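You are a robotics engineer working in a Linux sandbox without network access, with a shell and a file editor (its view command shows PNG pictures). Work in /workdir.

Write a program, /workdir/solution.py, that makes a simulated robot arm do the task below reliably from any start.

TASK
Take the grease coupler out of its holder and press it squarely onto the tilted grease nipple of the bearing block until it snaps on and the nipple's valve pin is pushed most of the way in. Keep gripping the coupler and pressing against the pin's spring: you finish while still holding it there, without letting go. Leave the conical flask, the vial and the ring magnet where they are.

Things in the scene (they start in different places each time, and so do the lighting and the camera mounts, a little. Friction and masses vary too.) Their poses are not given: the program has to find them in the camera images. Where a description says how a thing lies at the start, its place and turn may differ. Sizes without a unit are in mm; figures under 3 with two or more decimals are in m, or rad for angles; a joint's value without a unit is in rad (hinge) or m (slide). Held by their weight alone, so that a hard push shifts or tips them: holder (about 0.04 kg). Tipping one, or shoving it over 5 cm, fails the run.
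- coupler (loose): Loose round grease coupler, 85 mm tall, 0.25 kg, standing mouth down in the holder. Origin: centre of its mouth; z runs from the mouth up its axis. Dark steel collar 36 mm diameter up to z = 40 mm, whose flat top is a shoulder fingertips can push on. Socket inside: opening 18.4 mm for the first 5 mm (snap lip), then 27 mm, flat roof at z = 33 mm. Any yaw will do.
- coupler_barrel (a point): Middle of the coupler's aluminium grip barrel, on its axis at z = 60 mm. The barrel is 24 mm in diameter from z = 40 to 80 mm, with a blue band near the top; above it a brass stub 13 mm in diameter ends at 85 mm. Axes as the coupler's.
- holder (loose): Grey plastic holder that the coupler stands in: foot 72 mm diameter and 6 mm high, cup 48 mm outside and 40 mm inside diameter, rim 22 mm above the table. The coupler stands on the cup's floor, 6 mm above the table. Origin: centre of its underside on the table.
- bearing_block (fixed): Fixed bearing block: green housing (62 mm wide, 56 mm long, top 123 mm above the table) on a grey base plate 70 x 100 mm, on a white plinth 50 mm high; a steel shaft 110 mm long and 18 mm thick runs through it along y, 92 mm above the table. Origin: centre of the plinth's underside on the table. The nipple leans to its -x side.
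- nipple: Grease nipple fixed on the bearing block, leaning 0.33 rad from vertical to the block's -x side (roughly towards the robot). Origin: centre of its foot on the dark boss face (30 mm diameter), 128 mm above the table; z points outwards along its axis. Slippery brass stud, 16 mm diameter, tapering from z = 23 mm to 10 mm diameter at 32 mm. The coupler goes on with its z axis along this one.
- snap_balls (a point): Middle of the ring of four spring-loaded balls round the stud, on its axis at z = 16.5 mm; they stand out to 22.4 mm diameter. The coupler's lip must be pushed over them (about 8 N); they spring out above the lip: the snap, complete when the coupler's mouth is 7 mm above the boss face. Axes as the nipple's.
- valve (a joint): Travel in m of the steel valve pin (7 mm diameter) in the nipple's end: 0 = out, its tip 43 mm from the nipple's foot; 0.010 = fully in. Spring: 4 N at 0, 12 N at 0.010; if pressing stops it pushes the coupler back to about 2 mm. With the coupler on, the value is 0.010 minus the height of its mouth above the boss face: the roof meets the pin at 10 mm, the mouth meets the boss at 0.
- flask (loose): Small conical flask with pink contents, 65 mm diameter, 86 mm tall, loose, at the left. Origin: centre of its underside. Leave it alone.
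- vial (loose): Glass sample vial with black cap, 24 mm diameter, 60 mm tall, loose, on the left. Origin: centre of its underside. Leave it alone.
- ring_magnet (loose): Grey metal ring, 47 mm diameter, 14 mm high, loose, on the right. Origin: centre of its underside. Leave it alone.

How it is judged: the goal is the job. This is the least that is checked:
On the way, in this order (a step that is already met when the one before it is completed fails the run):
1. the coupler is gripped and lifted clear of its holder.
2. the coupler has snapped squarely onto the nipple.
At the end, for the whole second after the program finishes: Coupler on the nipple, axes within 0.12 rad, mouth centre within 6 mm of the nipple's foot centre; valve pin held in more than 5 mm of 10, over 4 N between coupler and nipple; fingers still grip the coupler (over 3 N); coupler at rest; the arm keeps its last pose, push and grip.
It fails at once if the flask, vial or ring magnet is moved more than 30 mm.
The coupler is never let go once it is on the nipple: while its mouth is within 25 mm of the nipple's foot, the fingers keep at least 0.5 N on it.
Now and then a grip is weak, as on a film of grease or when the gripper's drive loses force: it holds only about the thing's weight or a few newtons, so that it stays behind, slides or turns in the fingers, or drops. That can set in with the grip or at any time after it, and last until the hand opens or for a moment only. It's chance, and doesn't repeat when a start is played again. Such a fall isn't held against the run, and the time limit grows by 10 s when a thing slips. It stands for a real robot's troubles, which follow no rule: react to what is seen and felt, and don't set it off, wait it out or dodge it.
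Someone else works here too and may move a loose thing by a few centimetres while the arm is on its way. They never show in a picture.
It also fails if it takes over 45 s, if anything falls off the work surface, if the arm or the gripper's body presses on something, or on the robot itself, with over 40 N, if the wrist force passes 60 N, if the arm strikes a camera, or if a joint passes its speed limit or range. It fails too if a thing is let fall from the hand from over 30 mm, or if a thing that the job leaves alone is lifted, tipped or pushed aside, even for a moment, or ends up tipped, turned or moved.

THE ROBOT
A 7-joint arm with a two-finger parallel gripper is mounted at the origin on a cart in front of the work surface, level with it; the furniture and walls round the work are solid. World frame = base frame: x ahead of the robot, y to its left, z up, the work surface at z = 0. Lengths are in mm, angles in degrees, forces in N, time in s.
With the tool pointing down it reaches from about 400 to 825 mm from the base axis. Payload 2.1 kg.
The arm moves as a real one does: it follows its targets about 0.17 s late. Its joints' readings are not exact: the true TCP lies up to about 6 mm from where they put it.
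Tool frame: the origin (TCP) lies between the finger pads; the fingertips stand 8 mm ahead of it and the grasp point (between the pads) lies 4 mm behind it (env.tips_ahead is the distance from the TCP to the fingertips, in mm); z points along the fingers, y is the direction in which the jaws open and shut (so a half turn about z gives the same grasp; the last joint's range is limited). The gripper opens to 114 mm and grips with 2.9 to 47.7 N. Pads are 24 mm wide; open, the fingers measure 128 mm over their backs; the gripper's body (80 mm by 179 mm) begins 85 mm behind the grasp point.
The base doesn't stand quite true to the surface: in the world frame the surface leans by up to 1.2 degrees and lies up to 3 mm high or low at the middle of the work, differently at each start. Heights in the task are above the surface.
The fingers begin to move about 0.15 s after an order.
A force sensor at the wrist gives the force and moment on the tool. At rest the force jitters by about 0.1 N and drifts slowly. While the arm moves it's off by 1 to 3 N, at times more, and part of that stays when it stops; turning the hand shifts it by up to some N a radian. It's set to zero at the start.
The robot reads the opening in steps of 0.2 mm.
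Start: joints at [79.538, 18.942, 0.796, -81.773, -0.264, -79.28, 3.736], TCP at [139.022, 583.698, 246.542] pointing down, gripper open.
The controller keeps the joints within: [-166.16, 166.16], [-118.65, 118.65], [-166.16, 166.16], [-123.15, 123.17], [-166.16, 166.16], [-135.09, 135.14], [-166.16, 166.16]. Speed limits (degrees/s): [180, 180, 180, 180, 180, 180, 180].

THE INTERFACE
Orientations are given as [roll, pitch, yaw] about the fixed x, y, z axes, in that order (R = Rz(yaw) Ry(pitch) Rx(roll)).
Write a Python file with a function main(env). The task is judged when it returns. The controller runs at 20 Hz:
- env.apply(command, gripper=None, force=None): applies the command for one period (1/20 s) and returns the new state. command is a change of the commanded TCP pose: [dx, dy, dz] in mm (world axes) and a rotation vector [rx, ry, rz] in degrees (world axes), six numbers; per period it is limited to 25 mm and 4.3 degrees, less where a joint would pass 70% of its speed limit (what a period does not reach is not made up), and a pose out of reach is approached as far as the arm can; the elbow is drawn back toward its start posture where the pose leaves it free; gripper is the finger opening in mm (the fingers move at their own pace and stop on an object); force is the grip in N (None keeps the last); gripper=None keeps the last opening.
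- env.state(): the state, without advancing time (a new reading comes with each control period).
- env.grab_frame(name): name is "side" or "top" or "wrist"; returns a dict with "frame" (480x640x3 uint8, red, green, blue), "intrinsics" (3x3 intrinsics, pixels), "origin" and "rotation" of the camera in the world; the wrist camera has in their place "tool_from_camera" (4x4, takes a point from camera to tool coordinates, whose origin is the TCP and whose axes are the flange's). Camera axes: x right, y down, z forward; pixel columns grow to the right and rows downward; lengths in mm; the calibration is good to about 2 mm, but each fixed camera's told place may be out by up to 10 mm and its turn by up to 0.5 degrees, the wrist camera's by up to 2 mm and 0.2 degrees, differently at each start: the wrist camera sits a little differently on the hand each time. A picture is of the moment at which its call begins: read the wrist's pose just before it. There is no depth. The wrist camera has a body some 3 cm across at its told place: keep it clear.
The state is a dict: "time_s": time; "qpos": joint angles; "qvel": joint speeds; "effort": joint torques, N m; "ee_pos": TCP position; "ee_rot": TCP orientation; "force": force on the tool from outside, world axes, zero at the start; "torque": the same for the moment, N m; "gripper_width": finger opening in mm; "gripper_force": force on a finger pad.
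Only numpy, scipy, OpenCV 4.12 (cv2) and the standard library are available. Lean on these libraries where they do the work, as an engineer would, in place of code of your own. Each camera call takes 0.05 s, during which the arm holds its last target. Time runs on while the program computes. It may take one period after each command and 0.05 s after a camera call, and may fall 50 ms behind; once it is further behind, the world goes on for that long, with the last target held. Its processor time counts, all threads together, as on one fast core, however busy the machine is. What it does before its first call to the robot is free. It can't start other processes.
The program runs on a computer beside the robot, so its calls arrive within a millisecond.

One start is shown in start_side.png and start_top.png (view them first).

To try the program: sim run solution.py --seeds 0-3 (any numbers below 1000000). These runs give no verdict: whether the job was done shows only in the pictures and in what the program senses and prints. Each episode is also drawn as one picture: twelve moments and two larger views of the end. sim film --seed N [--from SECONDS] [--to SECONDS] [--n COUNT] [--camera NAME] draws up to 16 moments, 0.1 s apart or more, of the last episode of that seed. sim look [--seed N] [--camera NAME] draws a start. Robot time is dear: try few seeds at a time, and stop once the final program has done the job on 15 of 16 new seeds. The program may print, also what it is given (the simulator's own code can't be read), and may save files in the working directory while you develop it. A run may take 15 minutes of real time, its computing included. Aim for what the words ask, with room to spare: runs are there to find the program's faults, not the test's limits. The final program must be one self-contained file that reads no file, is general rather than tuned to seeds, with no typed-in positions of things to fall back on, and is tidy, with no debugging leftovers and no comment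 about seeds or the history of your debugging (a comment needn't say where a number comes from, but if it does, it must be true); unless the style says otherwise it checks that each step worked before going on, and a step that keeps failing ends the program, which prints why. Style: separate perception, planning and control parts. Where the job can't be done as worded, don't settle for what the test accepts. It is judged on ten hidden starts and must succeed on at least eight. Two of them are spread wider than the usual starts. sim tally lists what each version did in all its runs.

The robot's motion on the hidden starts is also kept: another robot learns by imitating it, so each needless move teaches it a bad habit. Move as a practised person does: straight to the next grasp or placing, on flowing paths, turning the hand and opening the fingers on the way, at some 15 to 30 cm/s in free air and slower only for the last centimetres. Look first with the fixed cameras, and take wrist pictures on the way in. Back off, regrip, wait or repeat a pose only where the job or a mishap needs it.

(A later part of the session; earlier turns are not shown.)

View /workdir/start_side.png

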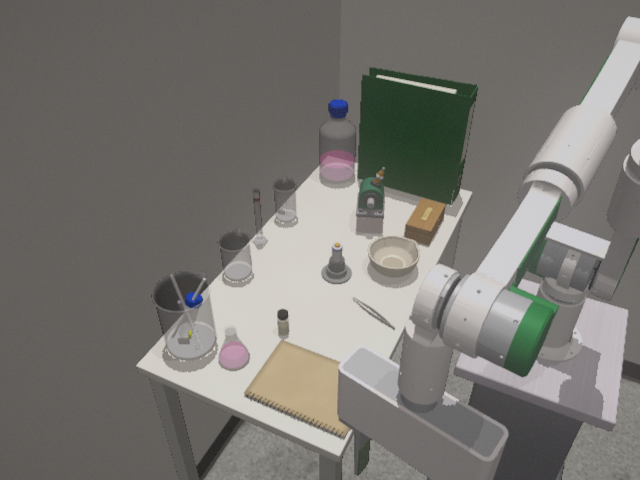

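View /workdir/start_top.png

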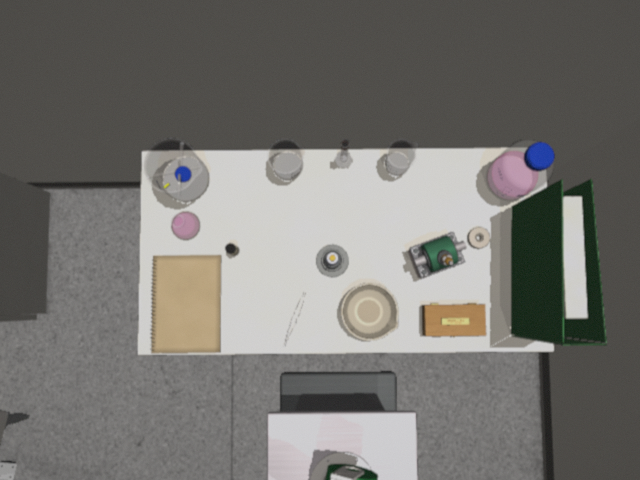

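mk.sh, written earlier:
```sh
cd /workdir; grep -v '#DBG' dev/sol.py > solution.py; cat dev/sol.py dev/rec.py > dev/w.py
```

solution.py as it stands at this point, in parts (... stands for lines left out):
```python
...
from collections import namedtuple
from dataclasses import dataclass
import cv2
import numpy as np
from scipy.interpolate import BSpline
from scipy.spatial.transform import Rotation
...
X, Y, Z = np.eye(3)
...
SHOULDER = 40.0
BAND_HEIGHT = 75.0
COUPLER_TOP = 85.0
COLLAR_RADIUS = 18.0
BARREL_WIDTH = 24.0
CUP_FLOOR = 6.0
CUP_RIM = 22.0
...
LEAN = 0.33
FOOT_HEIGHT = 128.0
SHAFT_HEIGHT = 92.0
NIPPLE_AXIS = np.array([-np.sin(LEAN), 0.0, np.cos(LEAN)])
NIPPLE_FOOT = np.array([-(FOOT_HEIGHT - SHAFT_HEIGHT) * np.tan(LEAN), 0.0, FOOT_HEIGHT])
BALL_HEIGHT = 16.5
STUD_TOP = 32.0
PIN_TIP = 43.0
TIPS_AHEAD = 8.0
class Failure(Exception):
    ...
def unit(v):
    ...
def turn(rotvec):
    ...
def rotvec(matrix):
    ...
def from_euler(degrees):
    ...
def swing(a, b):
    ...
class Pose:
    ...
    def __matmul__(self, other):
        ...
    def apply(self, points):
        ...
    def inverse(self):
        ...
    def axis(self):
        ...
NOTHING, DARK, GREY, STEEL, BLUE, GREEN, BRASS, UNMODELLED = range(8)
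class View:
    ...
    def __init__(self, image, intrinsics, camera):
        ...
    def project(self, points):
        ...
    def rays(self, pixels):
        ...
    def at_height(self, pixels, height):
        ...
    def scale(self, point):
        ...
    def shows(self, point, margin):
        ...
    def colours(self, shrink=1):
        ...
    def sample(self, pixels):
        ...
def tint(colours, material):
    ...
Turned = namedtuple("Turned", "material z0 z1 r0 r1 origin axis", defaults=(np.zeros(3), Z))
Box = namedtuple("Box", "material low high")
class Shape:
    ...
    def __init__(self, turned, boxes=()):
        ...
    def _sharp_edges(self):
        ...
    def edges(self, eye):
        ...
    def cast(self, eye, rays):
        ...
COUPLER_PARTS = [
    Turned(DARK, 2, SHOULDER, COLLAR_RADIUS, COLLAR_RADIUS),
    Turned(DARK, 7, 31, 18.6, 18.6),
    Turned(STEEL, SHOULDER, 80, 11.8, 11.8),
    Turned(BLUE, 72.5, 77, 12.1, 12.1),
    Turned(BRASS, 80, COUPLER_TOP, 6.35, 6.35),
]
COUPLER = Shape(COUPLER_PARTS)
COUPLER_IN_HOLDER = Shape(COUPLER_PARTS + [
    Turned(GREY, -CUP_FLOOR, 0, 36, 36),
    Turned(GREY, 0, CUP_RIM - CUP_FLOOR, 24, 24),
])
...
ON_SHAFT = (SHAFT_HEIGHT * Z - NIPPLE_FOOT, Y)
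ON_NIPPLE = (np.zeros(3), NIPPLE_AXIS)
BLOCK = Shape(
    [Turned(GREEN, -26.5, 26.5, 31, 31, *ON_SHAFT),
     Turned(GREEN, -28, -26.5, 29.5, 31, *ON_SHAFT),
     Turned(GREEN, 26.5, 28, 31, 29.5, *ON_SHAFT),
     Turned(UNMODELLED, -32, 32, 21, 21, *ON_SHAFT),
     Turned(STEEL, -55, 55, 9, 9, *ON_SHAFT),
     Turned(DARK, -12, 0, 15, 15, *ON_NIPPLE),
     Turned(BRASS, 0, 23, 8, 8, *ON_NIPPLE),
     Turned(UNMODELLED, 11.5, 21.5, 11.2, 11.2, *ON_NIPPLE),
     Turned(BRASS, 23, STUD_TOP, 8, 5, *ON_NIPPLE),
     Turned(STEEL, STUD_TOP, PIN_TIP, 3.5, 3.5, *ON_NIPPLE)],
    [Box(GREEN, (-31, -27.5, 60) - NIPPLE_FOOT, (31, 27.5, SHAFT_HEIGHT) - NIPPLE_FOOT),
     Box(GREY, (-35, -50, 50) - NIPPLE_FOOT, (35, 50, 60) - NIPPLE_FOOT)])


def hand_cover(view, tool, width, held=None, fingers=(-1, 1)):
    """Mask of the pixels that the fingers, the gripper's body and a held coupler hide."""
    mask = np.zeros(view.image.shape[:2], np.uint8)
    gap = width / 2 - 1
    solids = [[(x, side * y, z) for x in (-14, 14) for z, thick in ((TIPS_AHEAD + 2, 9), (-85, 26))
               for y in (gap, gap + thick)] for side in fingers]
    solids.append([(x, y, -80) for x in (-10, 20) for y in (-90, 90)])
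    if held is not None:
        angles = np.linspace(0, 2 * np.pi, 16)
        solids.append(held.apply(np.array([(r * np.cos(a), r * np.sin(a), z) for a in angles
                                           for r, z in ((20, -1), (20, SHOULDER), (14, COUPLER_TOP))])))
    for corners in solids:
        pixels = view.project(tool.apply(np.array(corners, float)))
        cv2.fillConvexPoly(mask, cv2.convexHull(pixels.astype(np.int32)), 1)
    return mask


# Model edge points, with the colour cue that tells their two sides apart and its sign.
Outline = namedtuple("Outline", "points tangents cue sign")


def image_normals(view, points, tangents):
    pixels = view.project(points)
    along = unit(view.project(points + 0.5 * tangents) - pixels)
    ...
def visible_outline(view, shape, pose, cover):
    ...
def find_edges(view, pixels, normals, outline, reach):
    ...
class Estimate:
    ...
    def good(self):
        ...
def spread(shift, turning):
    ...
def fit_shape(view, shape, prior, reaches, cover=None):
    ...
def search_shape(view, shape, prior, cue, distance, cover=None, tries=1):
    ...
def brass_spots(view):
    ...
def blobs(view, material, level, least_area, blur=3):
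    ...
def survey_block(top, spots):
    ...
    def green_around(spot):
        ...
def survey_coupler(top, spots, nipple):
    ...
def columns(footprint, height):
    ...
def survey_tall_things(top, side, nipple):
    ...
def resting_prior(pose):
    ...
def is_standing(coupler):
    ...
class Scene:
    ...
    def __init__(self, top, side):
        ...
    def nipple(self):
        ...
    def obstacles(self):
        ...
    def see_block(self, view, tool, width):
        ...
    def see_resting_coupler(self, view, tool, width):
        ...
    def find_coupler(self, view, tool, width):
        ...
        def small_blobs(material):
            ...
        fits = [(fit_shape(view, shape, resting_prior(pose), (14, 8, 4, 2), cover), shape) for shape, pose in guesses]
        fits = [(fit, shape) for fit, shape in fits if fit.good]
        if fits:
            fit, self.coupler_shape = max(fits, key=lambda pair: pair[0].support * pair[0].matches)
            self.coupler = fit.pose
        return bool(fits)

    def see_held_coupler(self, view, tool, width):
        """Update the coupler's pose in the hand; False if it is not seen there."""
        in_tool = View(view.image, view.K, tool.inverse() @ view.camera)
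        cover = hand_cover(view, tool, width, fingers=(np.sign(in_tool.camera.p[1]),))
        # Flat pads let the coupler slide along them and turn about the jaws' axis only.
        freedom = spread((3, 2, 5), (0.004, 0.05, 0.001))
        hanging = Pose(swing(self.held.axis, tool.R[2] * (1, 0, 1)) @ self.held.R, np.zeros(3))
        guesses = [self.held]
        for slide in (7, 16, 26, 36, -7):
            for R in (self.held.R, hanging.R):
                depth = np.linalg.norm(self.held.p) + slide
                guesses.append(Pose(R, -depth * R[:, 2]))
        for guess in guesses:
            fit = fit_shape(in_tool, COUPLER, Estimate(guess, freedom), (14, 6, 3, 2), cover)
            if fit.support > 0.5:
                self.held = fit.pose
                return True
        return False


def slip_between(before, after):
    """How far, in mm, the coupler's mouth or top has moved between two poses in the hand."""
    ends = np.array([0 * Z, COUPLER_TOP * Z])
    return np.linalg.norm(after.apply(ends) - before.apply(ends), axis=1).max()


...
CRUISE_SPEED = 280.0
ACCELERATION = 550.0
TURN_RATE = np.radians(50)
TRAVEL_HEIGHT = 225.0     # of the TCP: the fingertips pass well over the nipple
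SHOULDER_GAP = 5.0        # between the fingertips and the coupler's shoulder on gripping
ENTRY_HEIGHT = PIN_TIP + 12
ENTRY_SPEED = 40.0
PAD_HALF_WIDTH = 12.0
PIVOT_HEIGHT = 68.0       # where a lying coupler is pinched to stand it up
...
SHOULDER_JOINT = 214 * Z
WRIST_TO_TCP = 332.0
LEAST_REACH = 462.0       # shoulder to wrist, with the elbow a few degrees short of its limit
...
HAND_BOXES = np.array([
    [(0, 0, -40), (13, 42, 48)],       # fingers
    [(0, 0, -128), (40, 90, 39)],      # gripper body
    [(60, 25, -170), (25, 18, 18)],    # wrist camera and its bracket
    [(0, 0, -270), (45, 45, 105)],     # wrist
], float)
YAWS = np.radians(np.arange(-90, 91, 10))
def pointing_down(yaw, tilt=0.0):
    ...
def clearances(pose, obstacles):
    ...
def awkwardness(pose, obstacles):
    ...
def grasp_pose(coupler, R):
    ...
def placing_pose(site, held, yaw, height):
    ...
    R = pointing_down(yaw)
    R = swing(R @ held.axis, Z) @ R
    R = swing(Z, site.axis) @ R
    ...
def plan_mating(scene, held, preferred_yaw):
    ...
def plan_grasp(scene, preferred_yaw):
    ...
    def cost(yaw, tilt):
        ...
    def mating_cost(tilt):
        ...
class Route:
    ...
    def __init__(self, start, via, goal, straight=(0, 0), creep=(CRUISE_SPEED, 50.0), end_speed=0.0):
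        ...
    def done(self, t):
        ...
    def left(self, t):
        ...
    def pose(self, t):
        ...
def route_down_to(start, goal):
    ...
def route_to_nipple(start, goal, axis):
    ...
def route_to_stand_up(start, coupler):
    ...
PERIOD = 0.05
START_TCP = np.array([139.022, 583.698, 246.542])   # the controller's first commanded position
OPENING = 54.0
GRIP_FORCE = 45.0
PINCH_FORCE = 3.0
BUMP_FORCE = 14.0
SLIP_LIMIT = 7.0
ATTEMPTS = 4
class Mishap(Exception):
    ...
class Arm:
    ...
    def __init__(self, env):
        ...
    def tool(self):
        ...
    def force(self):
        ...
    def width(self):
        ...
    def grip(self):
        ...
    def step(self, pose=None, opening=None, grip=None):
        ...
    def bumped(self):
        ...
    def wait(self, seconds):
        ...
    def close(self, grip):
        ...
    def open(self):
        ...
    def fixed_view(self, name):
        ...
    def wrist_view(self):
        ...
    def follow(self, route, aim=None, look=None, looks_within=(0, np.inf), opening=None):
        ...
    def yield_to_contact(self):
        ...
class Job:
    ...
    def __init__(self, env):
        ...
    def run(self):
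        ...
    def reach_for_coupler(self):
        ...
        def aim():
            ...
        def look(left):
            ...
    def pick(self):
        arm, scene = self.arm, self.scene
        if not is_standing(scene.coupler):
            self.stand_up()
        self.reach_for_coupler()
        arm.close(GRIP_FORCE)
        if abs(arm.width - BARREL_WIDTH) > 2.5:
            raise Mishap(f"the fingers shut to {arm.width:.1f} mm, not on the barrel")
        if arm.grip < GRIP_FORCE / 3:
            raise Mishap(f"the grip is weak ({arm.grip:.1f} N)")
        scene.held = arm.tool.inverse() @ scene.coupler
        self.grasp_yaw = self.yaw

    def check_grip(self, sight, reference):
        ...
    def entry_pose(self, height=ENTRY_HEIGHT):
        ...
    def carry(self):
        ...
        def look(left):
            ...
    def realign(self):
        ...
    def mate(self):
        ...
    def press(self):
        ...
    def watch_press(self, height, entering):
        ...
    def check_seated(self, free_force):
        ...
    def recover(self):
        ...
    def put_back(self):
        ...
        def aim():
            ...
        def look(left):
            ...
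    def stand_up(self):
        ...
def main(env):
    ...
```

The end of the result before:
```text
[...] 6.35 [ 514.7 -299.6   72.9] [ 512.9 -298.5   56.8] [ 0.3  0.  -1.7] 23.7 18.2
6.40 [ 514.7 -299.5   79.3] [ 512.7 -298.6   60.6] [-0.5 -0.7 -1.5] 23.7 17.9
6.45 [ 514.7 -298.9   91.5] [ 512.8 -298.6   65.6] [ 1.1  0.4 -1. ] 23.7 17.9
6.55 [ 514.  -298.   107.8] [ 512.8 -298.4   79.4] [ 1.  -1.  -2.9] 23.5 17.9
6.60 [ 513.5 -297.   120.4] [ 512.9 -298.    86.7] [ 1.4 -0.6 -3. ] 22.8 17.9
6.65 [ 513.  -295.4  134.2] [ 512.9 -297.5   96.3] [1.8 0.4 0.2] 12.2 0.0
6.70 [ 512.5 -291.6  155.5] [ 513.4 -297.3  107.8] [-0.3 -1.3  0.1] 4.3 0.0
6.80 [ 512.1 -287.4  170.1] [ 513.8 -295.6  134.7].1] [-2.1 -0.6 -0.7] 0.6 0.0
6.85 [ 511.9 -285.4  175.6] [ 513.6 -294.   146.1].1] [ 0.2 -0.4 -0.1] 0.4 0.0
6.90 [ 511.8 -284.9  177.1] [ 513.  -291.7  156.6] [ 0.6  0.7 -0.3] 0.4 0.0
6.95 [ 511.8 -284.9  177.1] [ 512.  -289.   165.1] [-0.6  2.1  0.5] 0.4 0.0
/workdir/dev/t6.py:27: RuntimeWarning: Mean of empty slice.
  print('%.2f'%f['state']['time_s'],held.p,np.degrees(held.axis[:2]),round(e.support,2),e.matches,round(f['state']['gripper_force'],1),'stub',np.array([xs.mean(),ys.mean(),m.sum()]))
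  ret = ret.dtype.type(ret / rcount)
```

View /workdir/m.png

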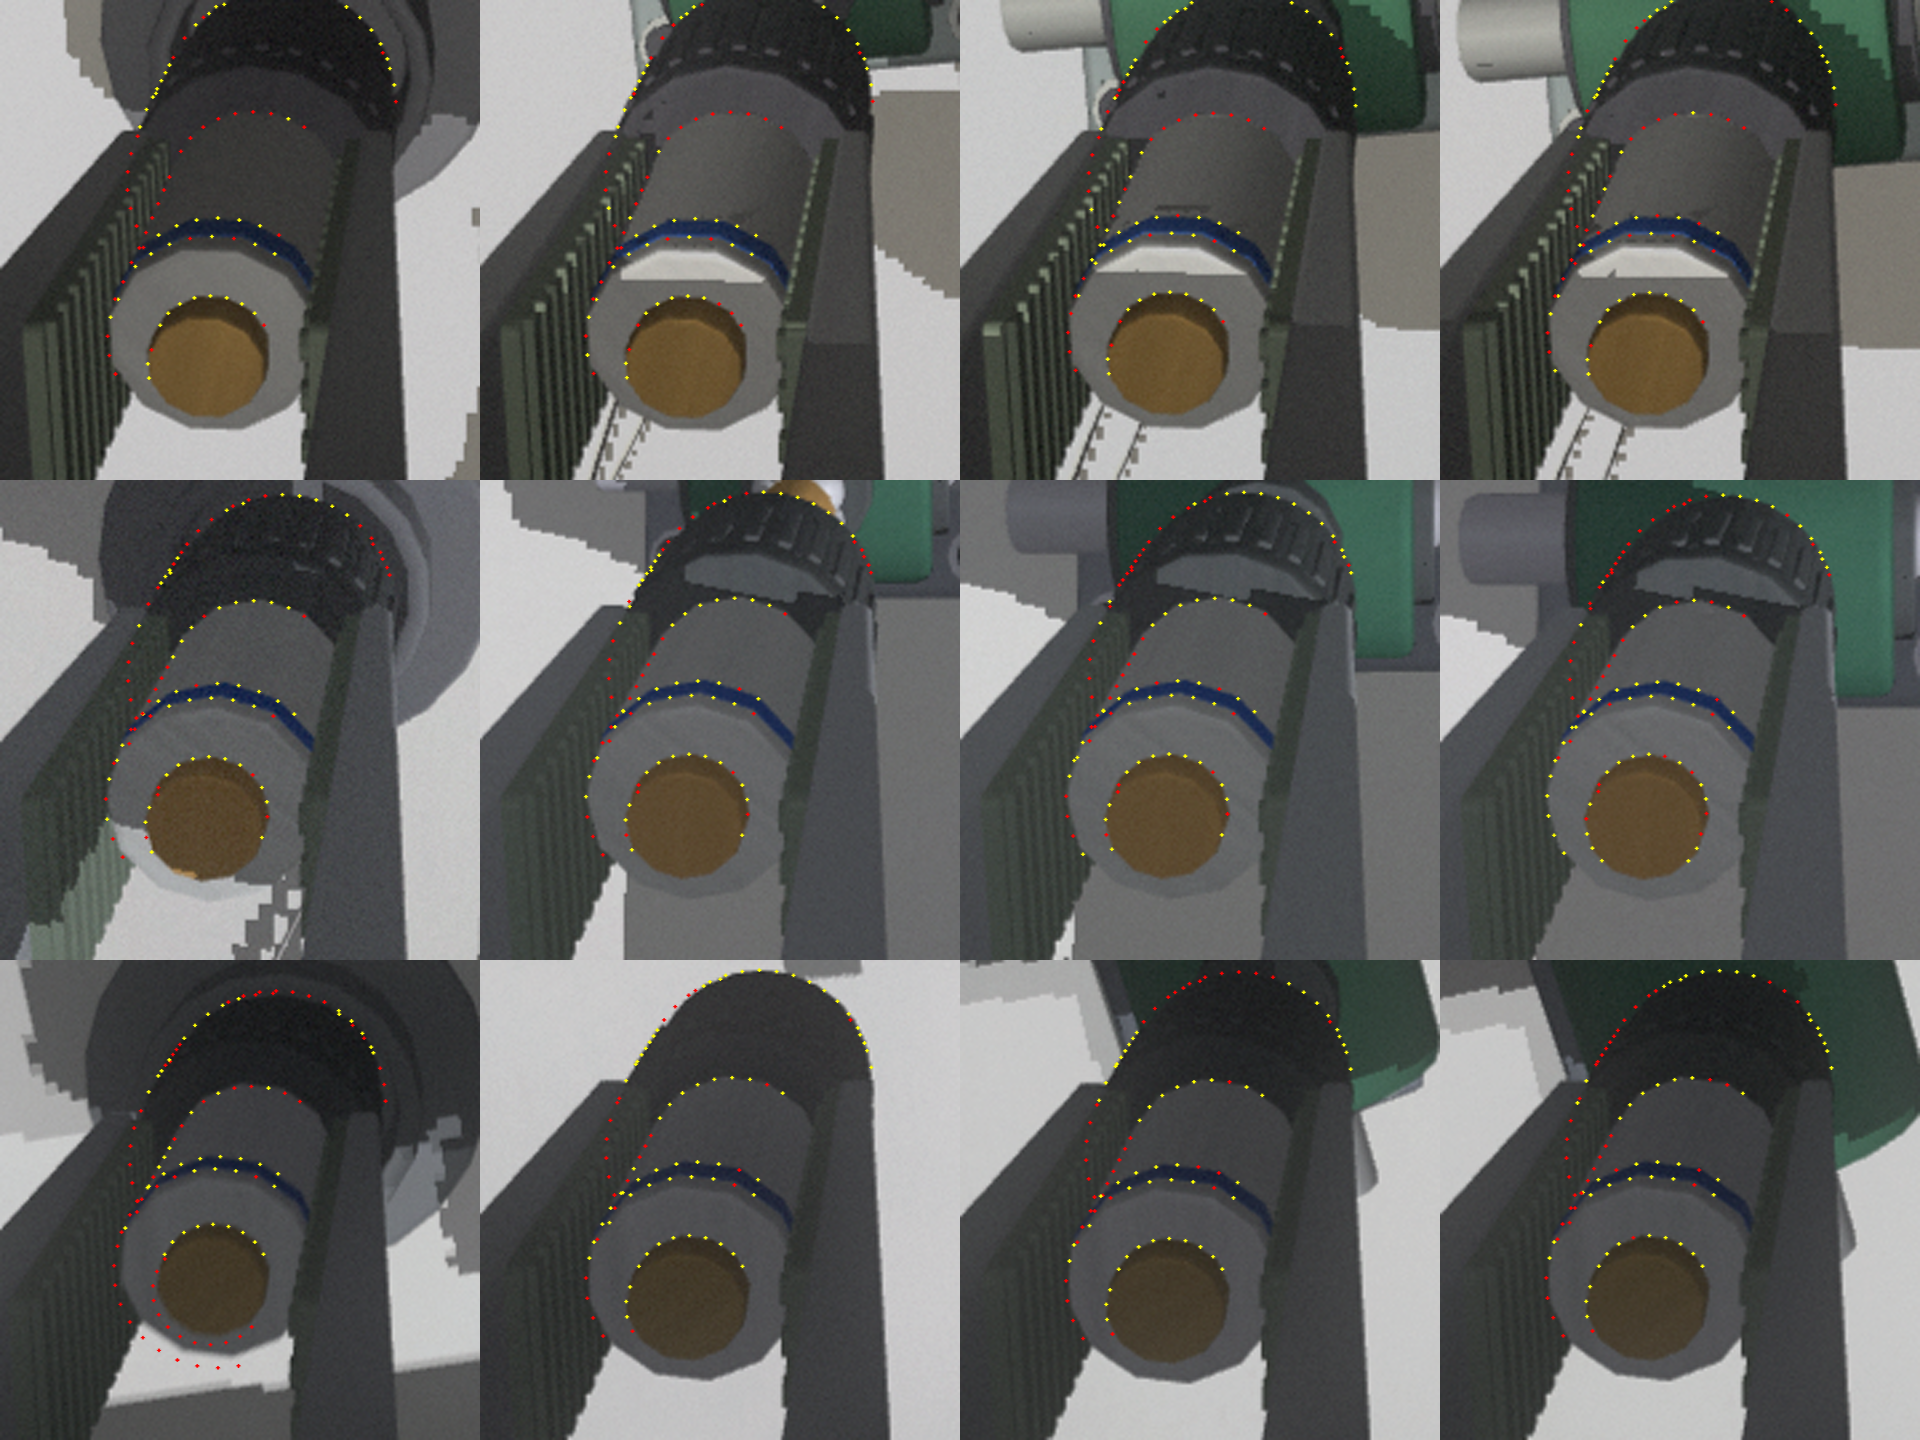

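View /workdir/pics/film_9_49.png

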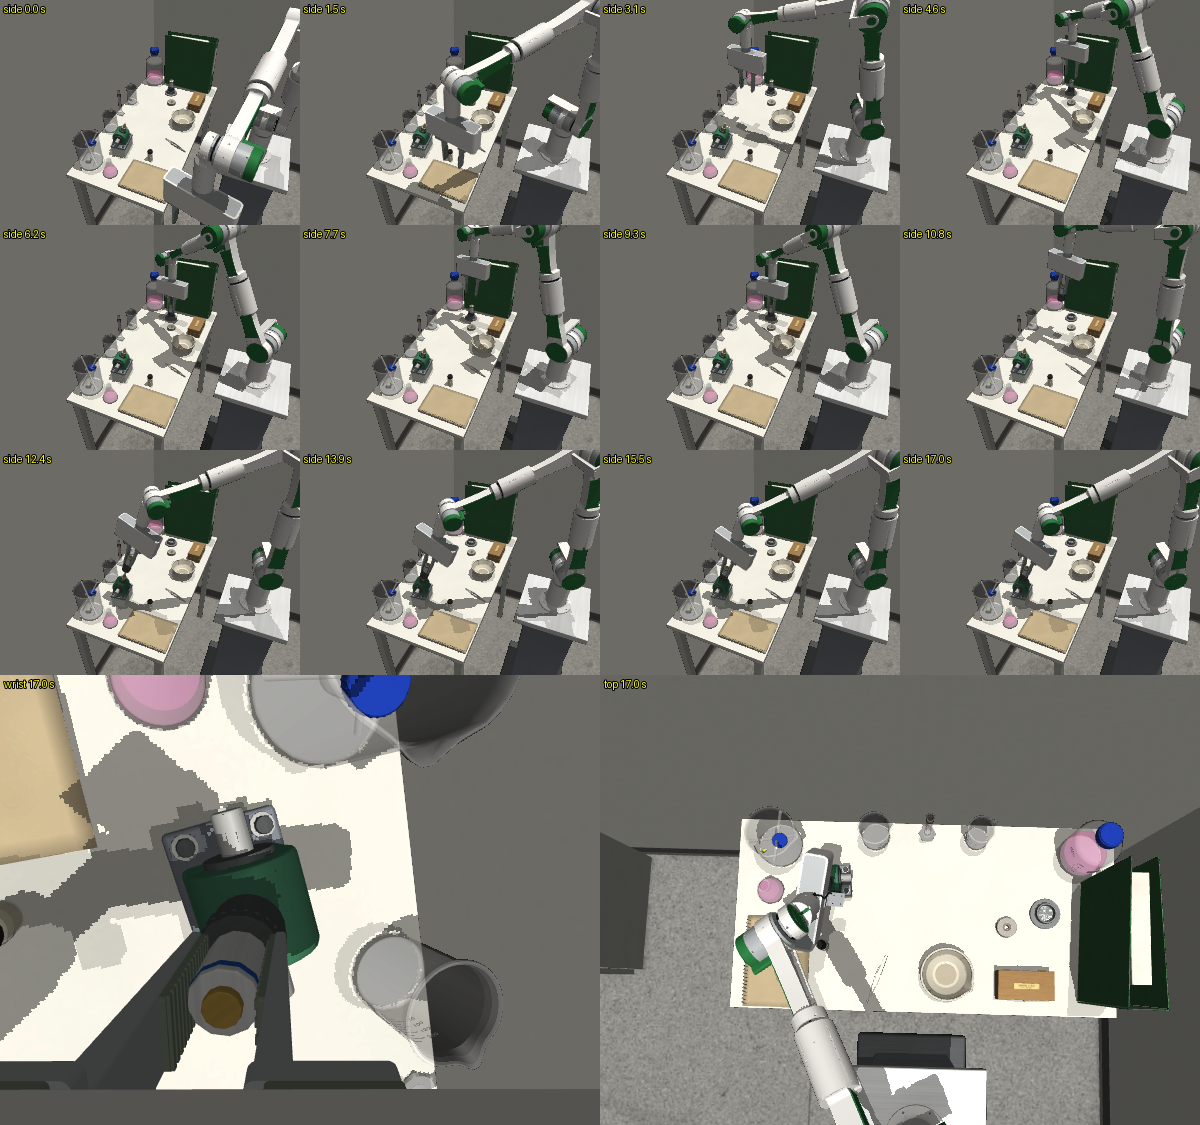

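```bash
cd /workdir; python3 - <<'E'
s=open('dev/sol.py').read()
a=s.index('def hand_cover'); b=s.index('# Model edge points')
s=s[:a]+'''def paint(mask, view, pose, corners, value=1):
    """Paint the picture of a convex solid, given by its corners, into a mask."""
    pixels = view.project(pose.apply(np.array(corners, float)))
    cv2.fillConvexPoly(mask, cv2.convexHull(pixels.astype(np.int32)), value)


def finger_corners(side, width):
    return [(x, side * (width / 2 - 0.5 + y), z) for x in (-13, 13)
            for z, thickness in ((TIPS_AHEAD + 1, 9), (-85, 26)) for y in (0, thickness)]


def drum_corners(radius, heights):
    return [(radius * np.cos(a), radius * np.sin(a), z) for a in np.linspace(0, 2 * np.pi, 16) for z in heights]


def hand_cover(view, tool, width, held=None):
    """Mask of the pixels that the fingers, the gripper's body and a held coupler hide."""
    mask = np.zeros(view.image.shape[:2], np.uint8)
    for side in (-1, 1):
        paint(mask, view, tool, finger_corners(side, width))
    paint(mask, view, tool, [(x, y, -85) for x in (-10, 14) for y in (-90, 90)])
    if held is not None:
        paint(mask, view, tool @ held, drum_corners(20, (0, SHOULDER)) + drum_corners(14, [COUPLER_TOP]))
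    return mask


def cover_round_held(view, tool, width, held):
    """Like hand_cover, but leaving free the held barrel, which is in front of the far finger."""
    mask = hand_cover(view, tool, width)
    paint(mask, view, tool @ held, drum_corners(14, (SHOULDER, COUPLER_TOP)), 0)
    paint(mask, view, tool, finger_corners(np.sign(tool.inverse().apply(view.camera.p)[1]), width))
    return mask


'''+s[b:]
a=s.index('    def see_held_coupler'); b=s.index('def slip_between')
s=s[:a]+'''    def take_hold(self, tool):
        """The fingers have shut: their flat pads set the barrel square between them."""
        seen = tool.inverse() @ self.coupler
        self.held = Pose(swing(Z, unit(seen.axis * (1, 0, 1))), seen.p)

    def see_held_coupler(self, view, tool, width):
        """Update the coupler's pose in the hand; False if it is not seen there."""
        in_tool = View(view.image, view.K, tool.inverse() @ view.camera)
        # The pads let the coupler slide along them and turn about the jaws' axis only.
        freedom = spread((3, 2, 3), (0.001, 0.05, 0.001))
        hanging = swing(self.held.axis, tool.R[2] * (1, 0, 1)) @ self.held.R
        depth = np.linalg.norm(self.held.p)
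        guesses = [self.held] + [Pose(R, -(depth + slide) * R[:, 2])
                                 for slide in (8, 20, 32, -6) for R in (self.held.R, hanging)]
        fits = []
        for guess in guesses:
            cover = cover_round_held(view, tool, width, guess)
            fits.append(fit_shape(in_tool, COUPLER, Estimate(guess, freedom), (14, 6, 3, 2), cover))
            if fits[-1].support > 0.65:
                break
        best = max(fits, key=lambda fit: fit.support)
        self.dbg = (len(fits), round(float(best.support), 2), best.matches) #DBG
        if best.support > 0.5:
            self.held = best.pose
        return best.support > 0.5


'''+s[b:]
s=s.replace("        scene.held = arm.tool.inverse() @ scene.coupler\n","        scene.take_hold(arm.tool)\n")
open('dev/sol.py','w').write(s)
E
cat > dev/t7.py <<'E'
import sys; sys.path.insert(0,'dev')
import sol,t6; from sol import *
import pickle,time
def mk(f):
    st=f['state']; tool=Pose(from_euler(st['ee_rot']),st['ee_pos']); T=f['tool_from_camera']
    return View(f['frame'],f['intrinsics'],tool@Pose(T[:3,:3],T[:3,3])),tool,st['gripper_width']
fx=lambda f: View(f['frame'],f['intrinsics'],Pose(from_euler(f['rotation']),f['origin']))
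of=sol.fit_shape; last=[]
def spy(*a,**k):
    e=of(*a,**k); last.append((round(float(e.support),2),e.matches)); return e
sol.fit_shape=spy
tiles=[]
for fn in sys.argv[1:]:
    d=pickle.load(open(fn,'rb')); fr=d['frames']; s=Scene(fx(fr[0]),fx(fr[1])); T=[]; print(fn)
    for f in fr[2:]:
        if f['name']!='wrist': continue
        v,tool,w=mk(f); last.clear(); t=time.time()
        if w>26:
            s.held=None; ok=s.see_resting_coupler(v,tool,w); print('%.2f C'%f['state']['time_s'],ok,s.coupler.p,last,'%.3f'%(time.time()-t))
            if ok and tool.p[2]>130: K=t6.draw(v,s.coupler_shape,s.coupler,hand_cover(v,tool,w),(0,0,40),80)
        elif w>20:
            if s.held is None: s.take_hold([Pose(from_euler(l['ee_rot']),l['ee_pos']) for l in d['log'] if l['time_s']<f['state']['time_s']-.2][-1]); print('take',s.held.p,np.degrees(s.held.axis[:2]))
            ok=s.see_held_coupler(v,tool,w); l=list(last); last.clear(); s.see_block(v,tool,w); print('%.2f H'%f['state']['time_s'],ok,s.held.p,np.degrees(s.held.axis[:1]),l,s.block.pose.p,last,'%.3f'%(time.time()-t))
            T.append(t6.draw(v,COUPLER,tool@s.held,cover_round_held(v,tool,w,s.held),(0,0,50),95))
    tiles.append(np.hstack([K,T[1],T[len(T)//2],T[-1]]))
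cv2.imwrite('m.png',np.vstack(tiles))
E
sh dev/mk.sh; OMP_NUM_THREADS=1 python3 dev/t7.py data/r_649ed756.pkl data/r_4157631a.pkl data/r_6cad1e09.pkl
```

View /workdir/m.png

```text
data/r_649ed756.pkl
2.70 C False [ 546.63 -111.6     6.01] [] 0.000
2.95 C True [ 534.07 -127.26    4.55] [(0.72, 151)] 0.008
3.20 C True [ 534.67 -125.72    4.97] [(0.72, 154)] 0.008
3.45 C True [ 535.55 -124.77    6.05] [(0.69, 157)] 0.008
3.70 C True [ 535.82 -124.3     6.25] [(0.68, 143)] 0.008
3.95 C True [ 535.63 -124.11    5.79] [(0.75, 152)] 0.009
4.20 C True [ 535.67 -123.99    6.17] [(0.76, 149)] 0.009
take [ 5.71  0.74 52.22] [-6.07 -0.  ]
5.25 H True [ 4.72  0.25 53.38] [-5.8] [(0.73, 74)] [472.17  51.61 128.  ] [] 0.006
5.50 H True [ 5.15  0.31 53.24] [-6.03] [(0.79, 79)] [472.17  51.61 128.  ] [] 0.005
5.75 H True [ 5.17  0.28 53.43] [-6.14] [(0.77, 77)] [472.17  51.61 128.  ] [] 0.005
6.00 H True [ 5.18  0.3  53.32] [-6.12] [(0.78, 78)] [472.17  51.61 128.  ] [] 0.004
6.25 H True [ 5.19  0.34 53.2 ] [-6.08] [(0.83, 83)] [472.17  51.61 128.  ] [] 0.005
6.50 H True [ 5.16  0.37 53.23] [-6.1] [(0.74, 74)] [464.62  40.49 126.37] [(0.9, 148)] 0.015
6.75 H True [ 5.21  0.41 52.99] [-6.05] [(0.78, 78)] [464.27  39.82 126.5 ] [(0.83, 119)] 0.010
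7.00 H True [ 5.05  0.33 53.31] [-6.1] [(0.83, 83)] [463.86  39.63 126.27] [(0.82, 94)] 0.010
7.25 H True [ 5.15  0.35 53.28] [-6.14] [(0.81, 81)] [463.88  39.58 125.99] [(0.83, 97)] 0.010
7.45 H True [ 5.13  0.32 53.5 ] [-6.22] [(0.8, 80)] [463.92  39.64 125.77] [(0.81, 91)] 0.010
7.90 H True [ 5.07  0.35 53.33] [-6.11] [(0.77, 77)] [464.    39.71 125.68] [(0.86, 96)] 0.010
8.35 H True [ 5.24  0.51 52.87] [-6.07] [(0.82, 82)] [464.09  39.77 125.52] [(0.8, 83)] 0.010
8.80 H True [ 5.01  0.44 53.11] [-5.93] [(0.79, 79)] [464.15  39.95 125.22] [(0.84, 87)] 0.010
9.25 H True [ 4.31  0.41 53.2 ] [-5.16] [(0.82, 83)] [464.19  39.88 125.15] [(0.84, 87)] 0.009
9.70 H True [ 4.61  0.33 53.34] [-5.61] [(0.8, 81)] [464.22  39.95 125.06] [(0.79, 79)] 0.009
10.15 H True [ 4.3   0.29 53.5 ] [-5.41] [(0.78, 79)] [464.23  40.04 124.96] [(0.78, 78)] 0.010
10.60 H True [ 4.57  0.36 53.14] [-5.39] [(0.76, 77)] [464.27  40.09 124.82] [(0.77, 75)] 0.009
11.05 H True [ 4.52  0.36 53.33] [-5.43] [(0.81, 82)] [464.29  40.1  124.8 ] [(0.79, 78)] 0.009
data/r_4157631a.pkl
1.98 C False [470.48  73.21   6.  ] [] 0.000
2.23 C True [471.78  75.81   2.7 ] [(0.7, 146)] 0.008
2.48 C True [471.91  76.93   2.63] [(0.75, 176)] 0.008
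2.73 C True [472.06  77.61   1.97] [(0.78, 187)] 0.008
2.98 C True [472.3   78.11   2.94] [(0.76, 172)] 0.008
3.23 C True [472.38  78.23   2.9 ] [(0.78, 160)] 0.008
3.48 C True [472.54  78.3    3.16] [(0.75, 142)] 0.008
take [ 1.07  0.81 52.31] [-0.99 -0.  ]
4.53 H True [ 0.42  0.04 53.23] [-0.93] [(0.72, 76)] [ 578.96 -146.52  127.99] [] 0.005
4.78 H True [ 0.13 -0.19 53.74] [-0.87] [(0.78, 82)] [ 578.96 -146.52  127.99] [] 0.004
5.03 H True [ 0.14 -0.11 53.56] [-0.84] [(0.78, 82)] [ 578.96 -146.52  127.99] [] 0.004
5.28 H True [ 0.14 -0.12 53.76] [-0.88] [(0.85, 89)] [ 578.96 -146.52  127.99] [] 0.005
5.53 H True [ 0.26 -0.06 53.55] [-0.91] [(0.84, 88)] [ 578.96 -146.52  127.99] [] 0.005
5.78 H True [ 0.29  0.03 53.18] [-0.83] [(0.86, 90)] [ 576.64 -141.83  129.  ] [(0.78, 139)] 0.015
6.03 H True [ 0.22  0.06 53.38] [-0.83] [(0.81, 85)] [ 576.76 -140.71  130.  ] [(0.84, 149)] 0.010
6.28 H True [ 0.14 -0.03 53.61] [-0.85] [(0.82, 86)] [ 577.03 -140.2   130.25] [(0.9, 127)] 0.010
6.53 H True [ 0.19 -0.17 53.97] [-1.] [(0.77, 82)] [ 577.21 -140.07  130.42] [(0.88, 97)] 0.009
6.78 H True [ 0.41 -0.18 54.02] [-1.18] [(0.76, 81)] [ 577.29 -140.05  130.55] [(0.86, 92)] 0.009
7.22 H True [ 0.34 -0.17 53.85] [-1.08] [(0.75, 79)] [ 577.37 -140.04  130.56] [(0.83, 79)] 0.009
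7.67 H True [ 0.22 -0.13 53.84] [-1.] [(0.73, 77)] [ 577.49 -140.04  130.57] [(0.84, 75)] 0.010
8.12 H True [ 0.24 -0.14 53.87] [-1.03] [(0.73, 77)] [ 577.5  -139.98  130.53] [(0.85, 76)] 0.009
8.57 H True [-0.45 -0.12 53.81] [-0.29] [(0.7, 73)] [ 577.49 -140.    130.51] [(0.88, 77)] 0.009
9.03 H True [-0.24 -0.14 53.89] [-0.53] [(0.66, 70)] [ 577.51 -140.05  130.53] [(0.85, 72)] 0.010
9.47 H True [ 0.24 -0.18 53.96] [-0.89] [(0.71, 75)] [ 577.53 -140.04  130.49] [(0.87, 72)] 0.009
9.93 H True [ 0.03 -0.14 53.95] [-0.74] [(0.72, 76)] [ 577.52 -140.05  130.49] [(0.87, 72)] 0.009
data/r_6cad1e09.pkl
3.35 C False [ 515.14 -293.43    5.99] [] 0.000
3.60 C False [ 515.14 -293.43    5.99] [] 0.000
3.85 C True [ 514.52 -298.5     6.06] [(0.61, 91)] 0.008
4.10 C False [ 514.52 -298.5     6.06] [(0.57, 112), (0.29, 15)] 0.012
4.35 C True [ 515.01 -298.16   -0.45] [(0.69, 154)] 0.008
4.60 C True [ 514.84 -298.36   -2.13] [(0.77, 154)] 0.008
4.85 C True [ 514.91 -298.63   -1.62] [(0.82, 163)] 0.008
5.10 C True [ 514.79 -298.62   -2.06] [(0.84, 159)] 0.008
take [ 1.56  0.51 52.85] [-1.31 -0.  ]
6.20 H True [ 0.49  0.53 53.52] [-1.27] [(0.87, 90)] [559.45 211.7  127.99] [] 0.006
6.45 H True [ 2.08  2.1  55.29] [0.84] [(0.66, 71)] [559.45 211.7  127.99] [] 0.004
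7.45 C True [ 514.34 -298.01   -1.54] [(0.68, 150)] 0.008
7.70 C True [ 514.49 -297.99   -1.21] [(0.67, 150)] 0.008
7.95 C True [ 514.36 -298.25   -2.63] [(0.7, 151)] 0.008
8.20 C True [ 514.32 -298.31   -2.84] [(0.76, 151)] 0.009
8.45 C True [ 514.27 -298.5    -2.62] [(0.77, 147)] 0.009
take [ 1.08  0.52 53.35] [-0.81 -0.  ]
9.45 H True [ 0.91  0.54 53.77] [-1.33] [(0.81, 84)] [559.45 211.7  127.99] [] 0.007
9.70 H True [ 1.07  0.5  53.89] [-1.47] [(0.88, 91)] [559.45 211.7  127.99] [] 0.005
9.95 H True [ 1.    0.49 53.82] [-1.4] [(0.9, 93)] [559.45 211.7  127.99] [] 0.004
10.20 H True [ 1.05  0.49 53.87] [-1.46] [(0.94, 97)] [559.45 211.7  127.99] [] 0.004
10.45 H True [ 1.1   0.52 53.75] [-1.48] [(0.92, 95)] [559.45 211.7  127.99] [] 0.004
10.70 H True [ 1.04  0.5  53.74] [-1.42] [(0.94, 98)] [559.45 211.7  127.99] [] 0.004
10.95 H True [ 1.03  0.5  53.8 ] [-1.43] [(0.93, 97)] [559.45 211.7  127.99] [] 0.004
11.20 H True [ 0.98  0.47 53.77] [-1.41] [(0.93, 97)] [559.45 211.7  127.99] [] 0.004
11.45 H True [ 1.    0.44 53.85] [-1.44] [(0.93, 97)] [559.45 211.7  127.99] [] 0.004
11.70 H True [ 0.98  0.46 53.79] [-1.43] [(0.91, 95)] [559.45 211.7  127.99] [] 0.004
11.95 H True [ 1.01  0.46 53.63] [-1.39] [(0.92, 96)] [559.92 209.66 125.61] [(0.76, 135)] 0.015
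12.20 H True [ 1.07  0.42 53.75] [-1.48] [(0.89, 93)] [560.19 208.48 126.64] [(0.73, 97)] 0.010
12.45 H True [ 1.05  0.36 53.9 ] [-1.54] [(0.86, 89)] [559.96 207.71 126.97] [(0.67, 74)] 0.009
12.60 H True [ 1.04  0.37 53.96] [-1.55] [(0.83, 86)] [559.87 207.49 127.46] [(0.69, 75)] 0.009
13.05 H True [ 1.18  0.38 53.88] [-1.63] [(0.84, 87)] [559.75 207.49 127.8 ] [(0.69, 70)] 0.009
13.50 H True [ 1.24  0.39 53.91] [-1.68] [(0.78, 81)] [559.58 207.48 128.37] [(0.68, 69)] 0.009
13.95 H True [ 1.01  0.32 54.11] [-1.52] [(0.82, 85)] [559.38 207.56 128.9 ] [(0.71, 72)] 0.009
14.40 H True [ 1.27  0.35 54.15] [-1.73] [(0.76, 79)] [559.27 207.65 129.35] [(0.79, 79)] 0.009
14.85 H True [ 0.88  0.49 53.77] [-1.35] [(0.83, 86)] [559.36 207.66 129.54] [(0.73, 69)] 0.009
```

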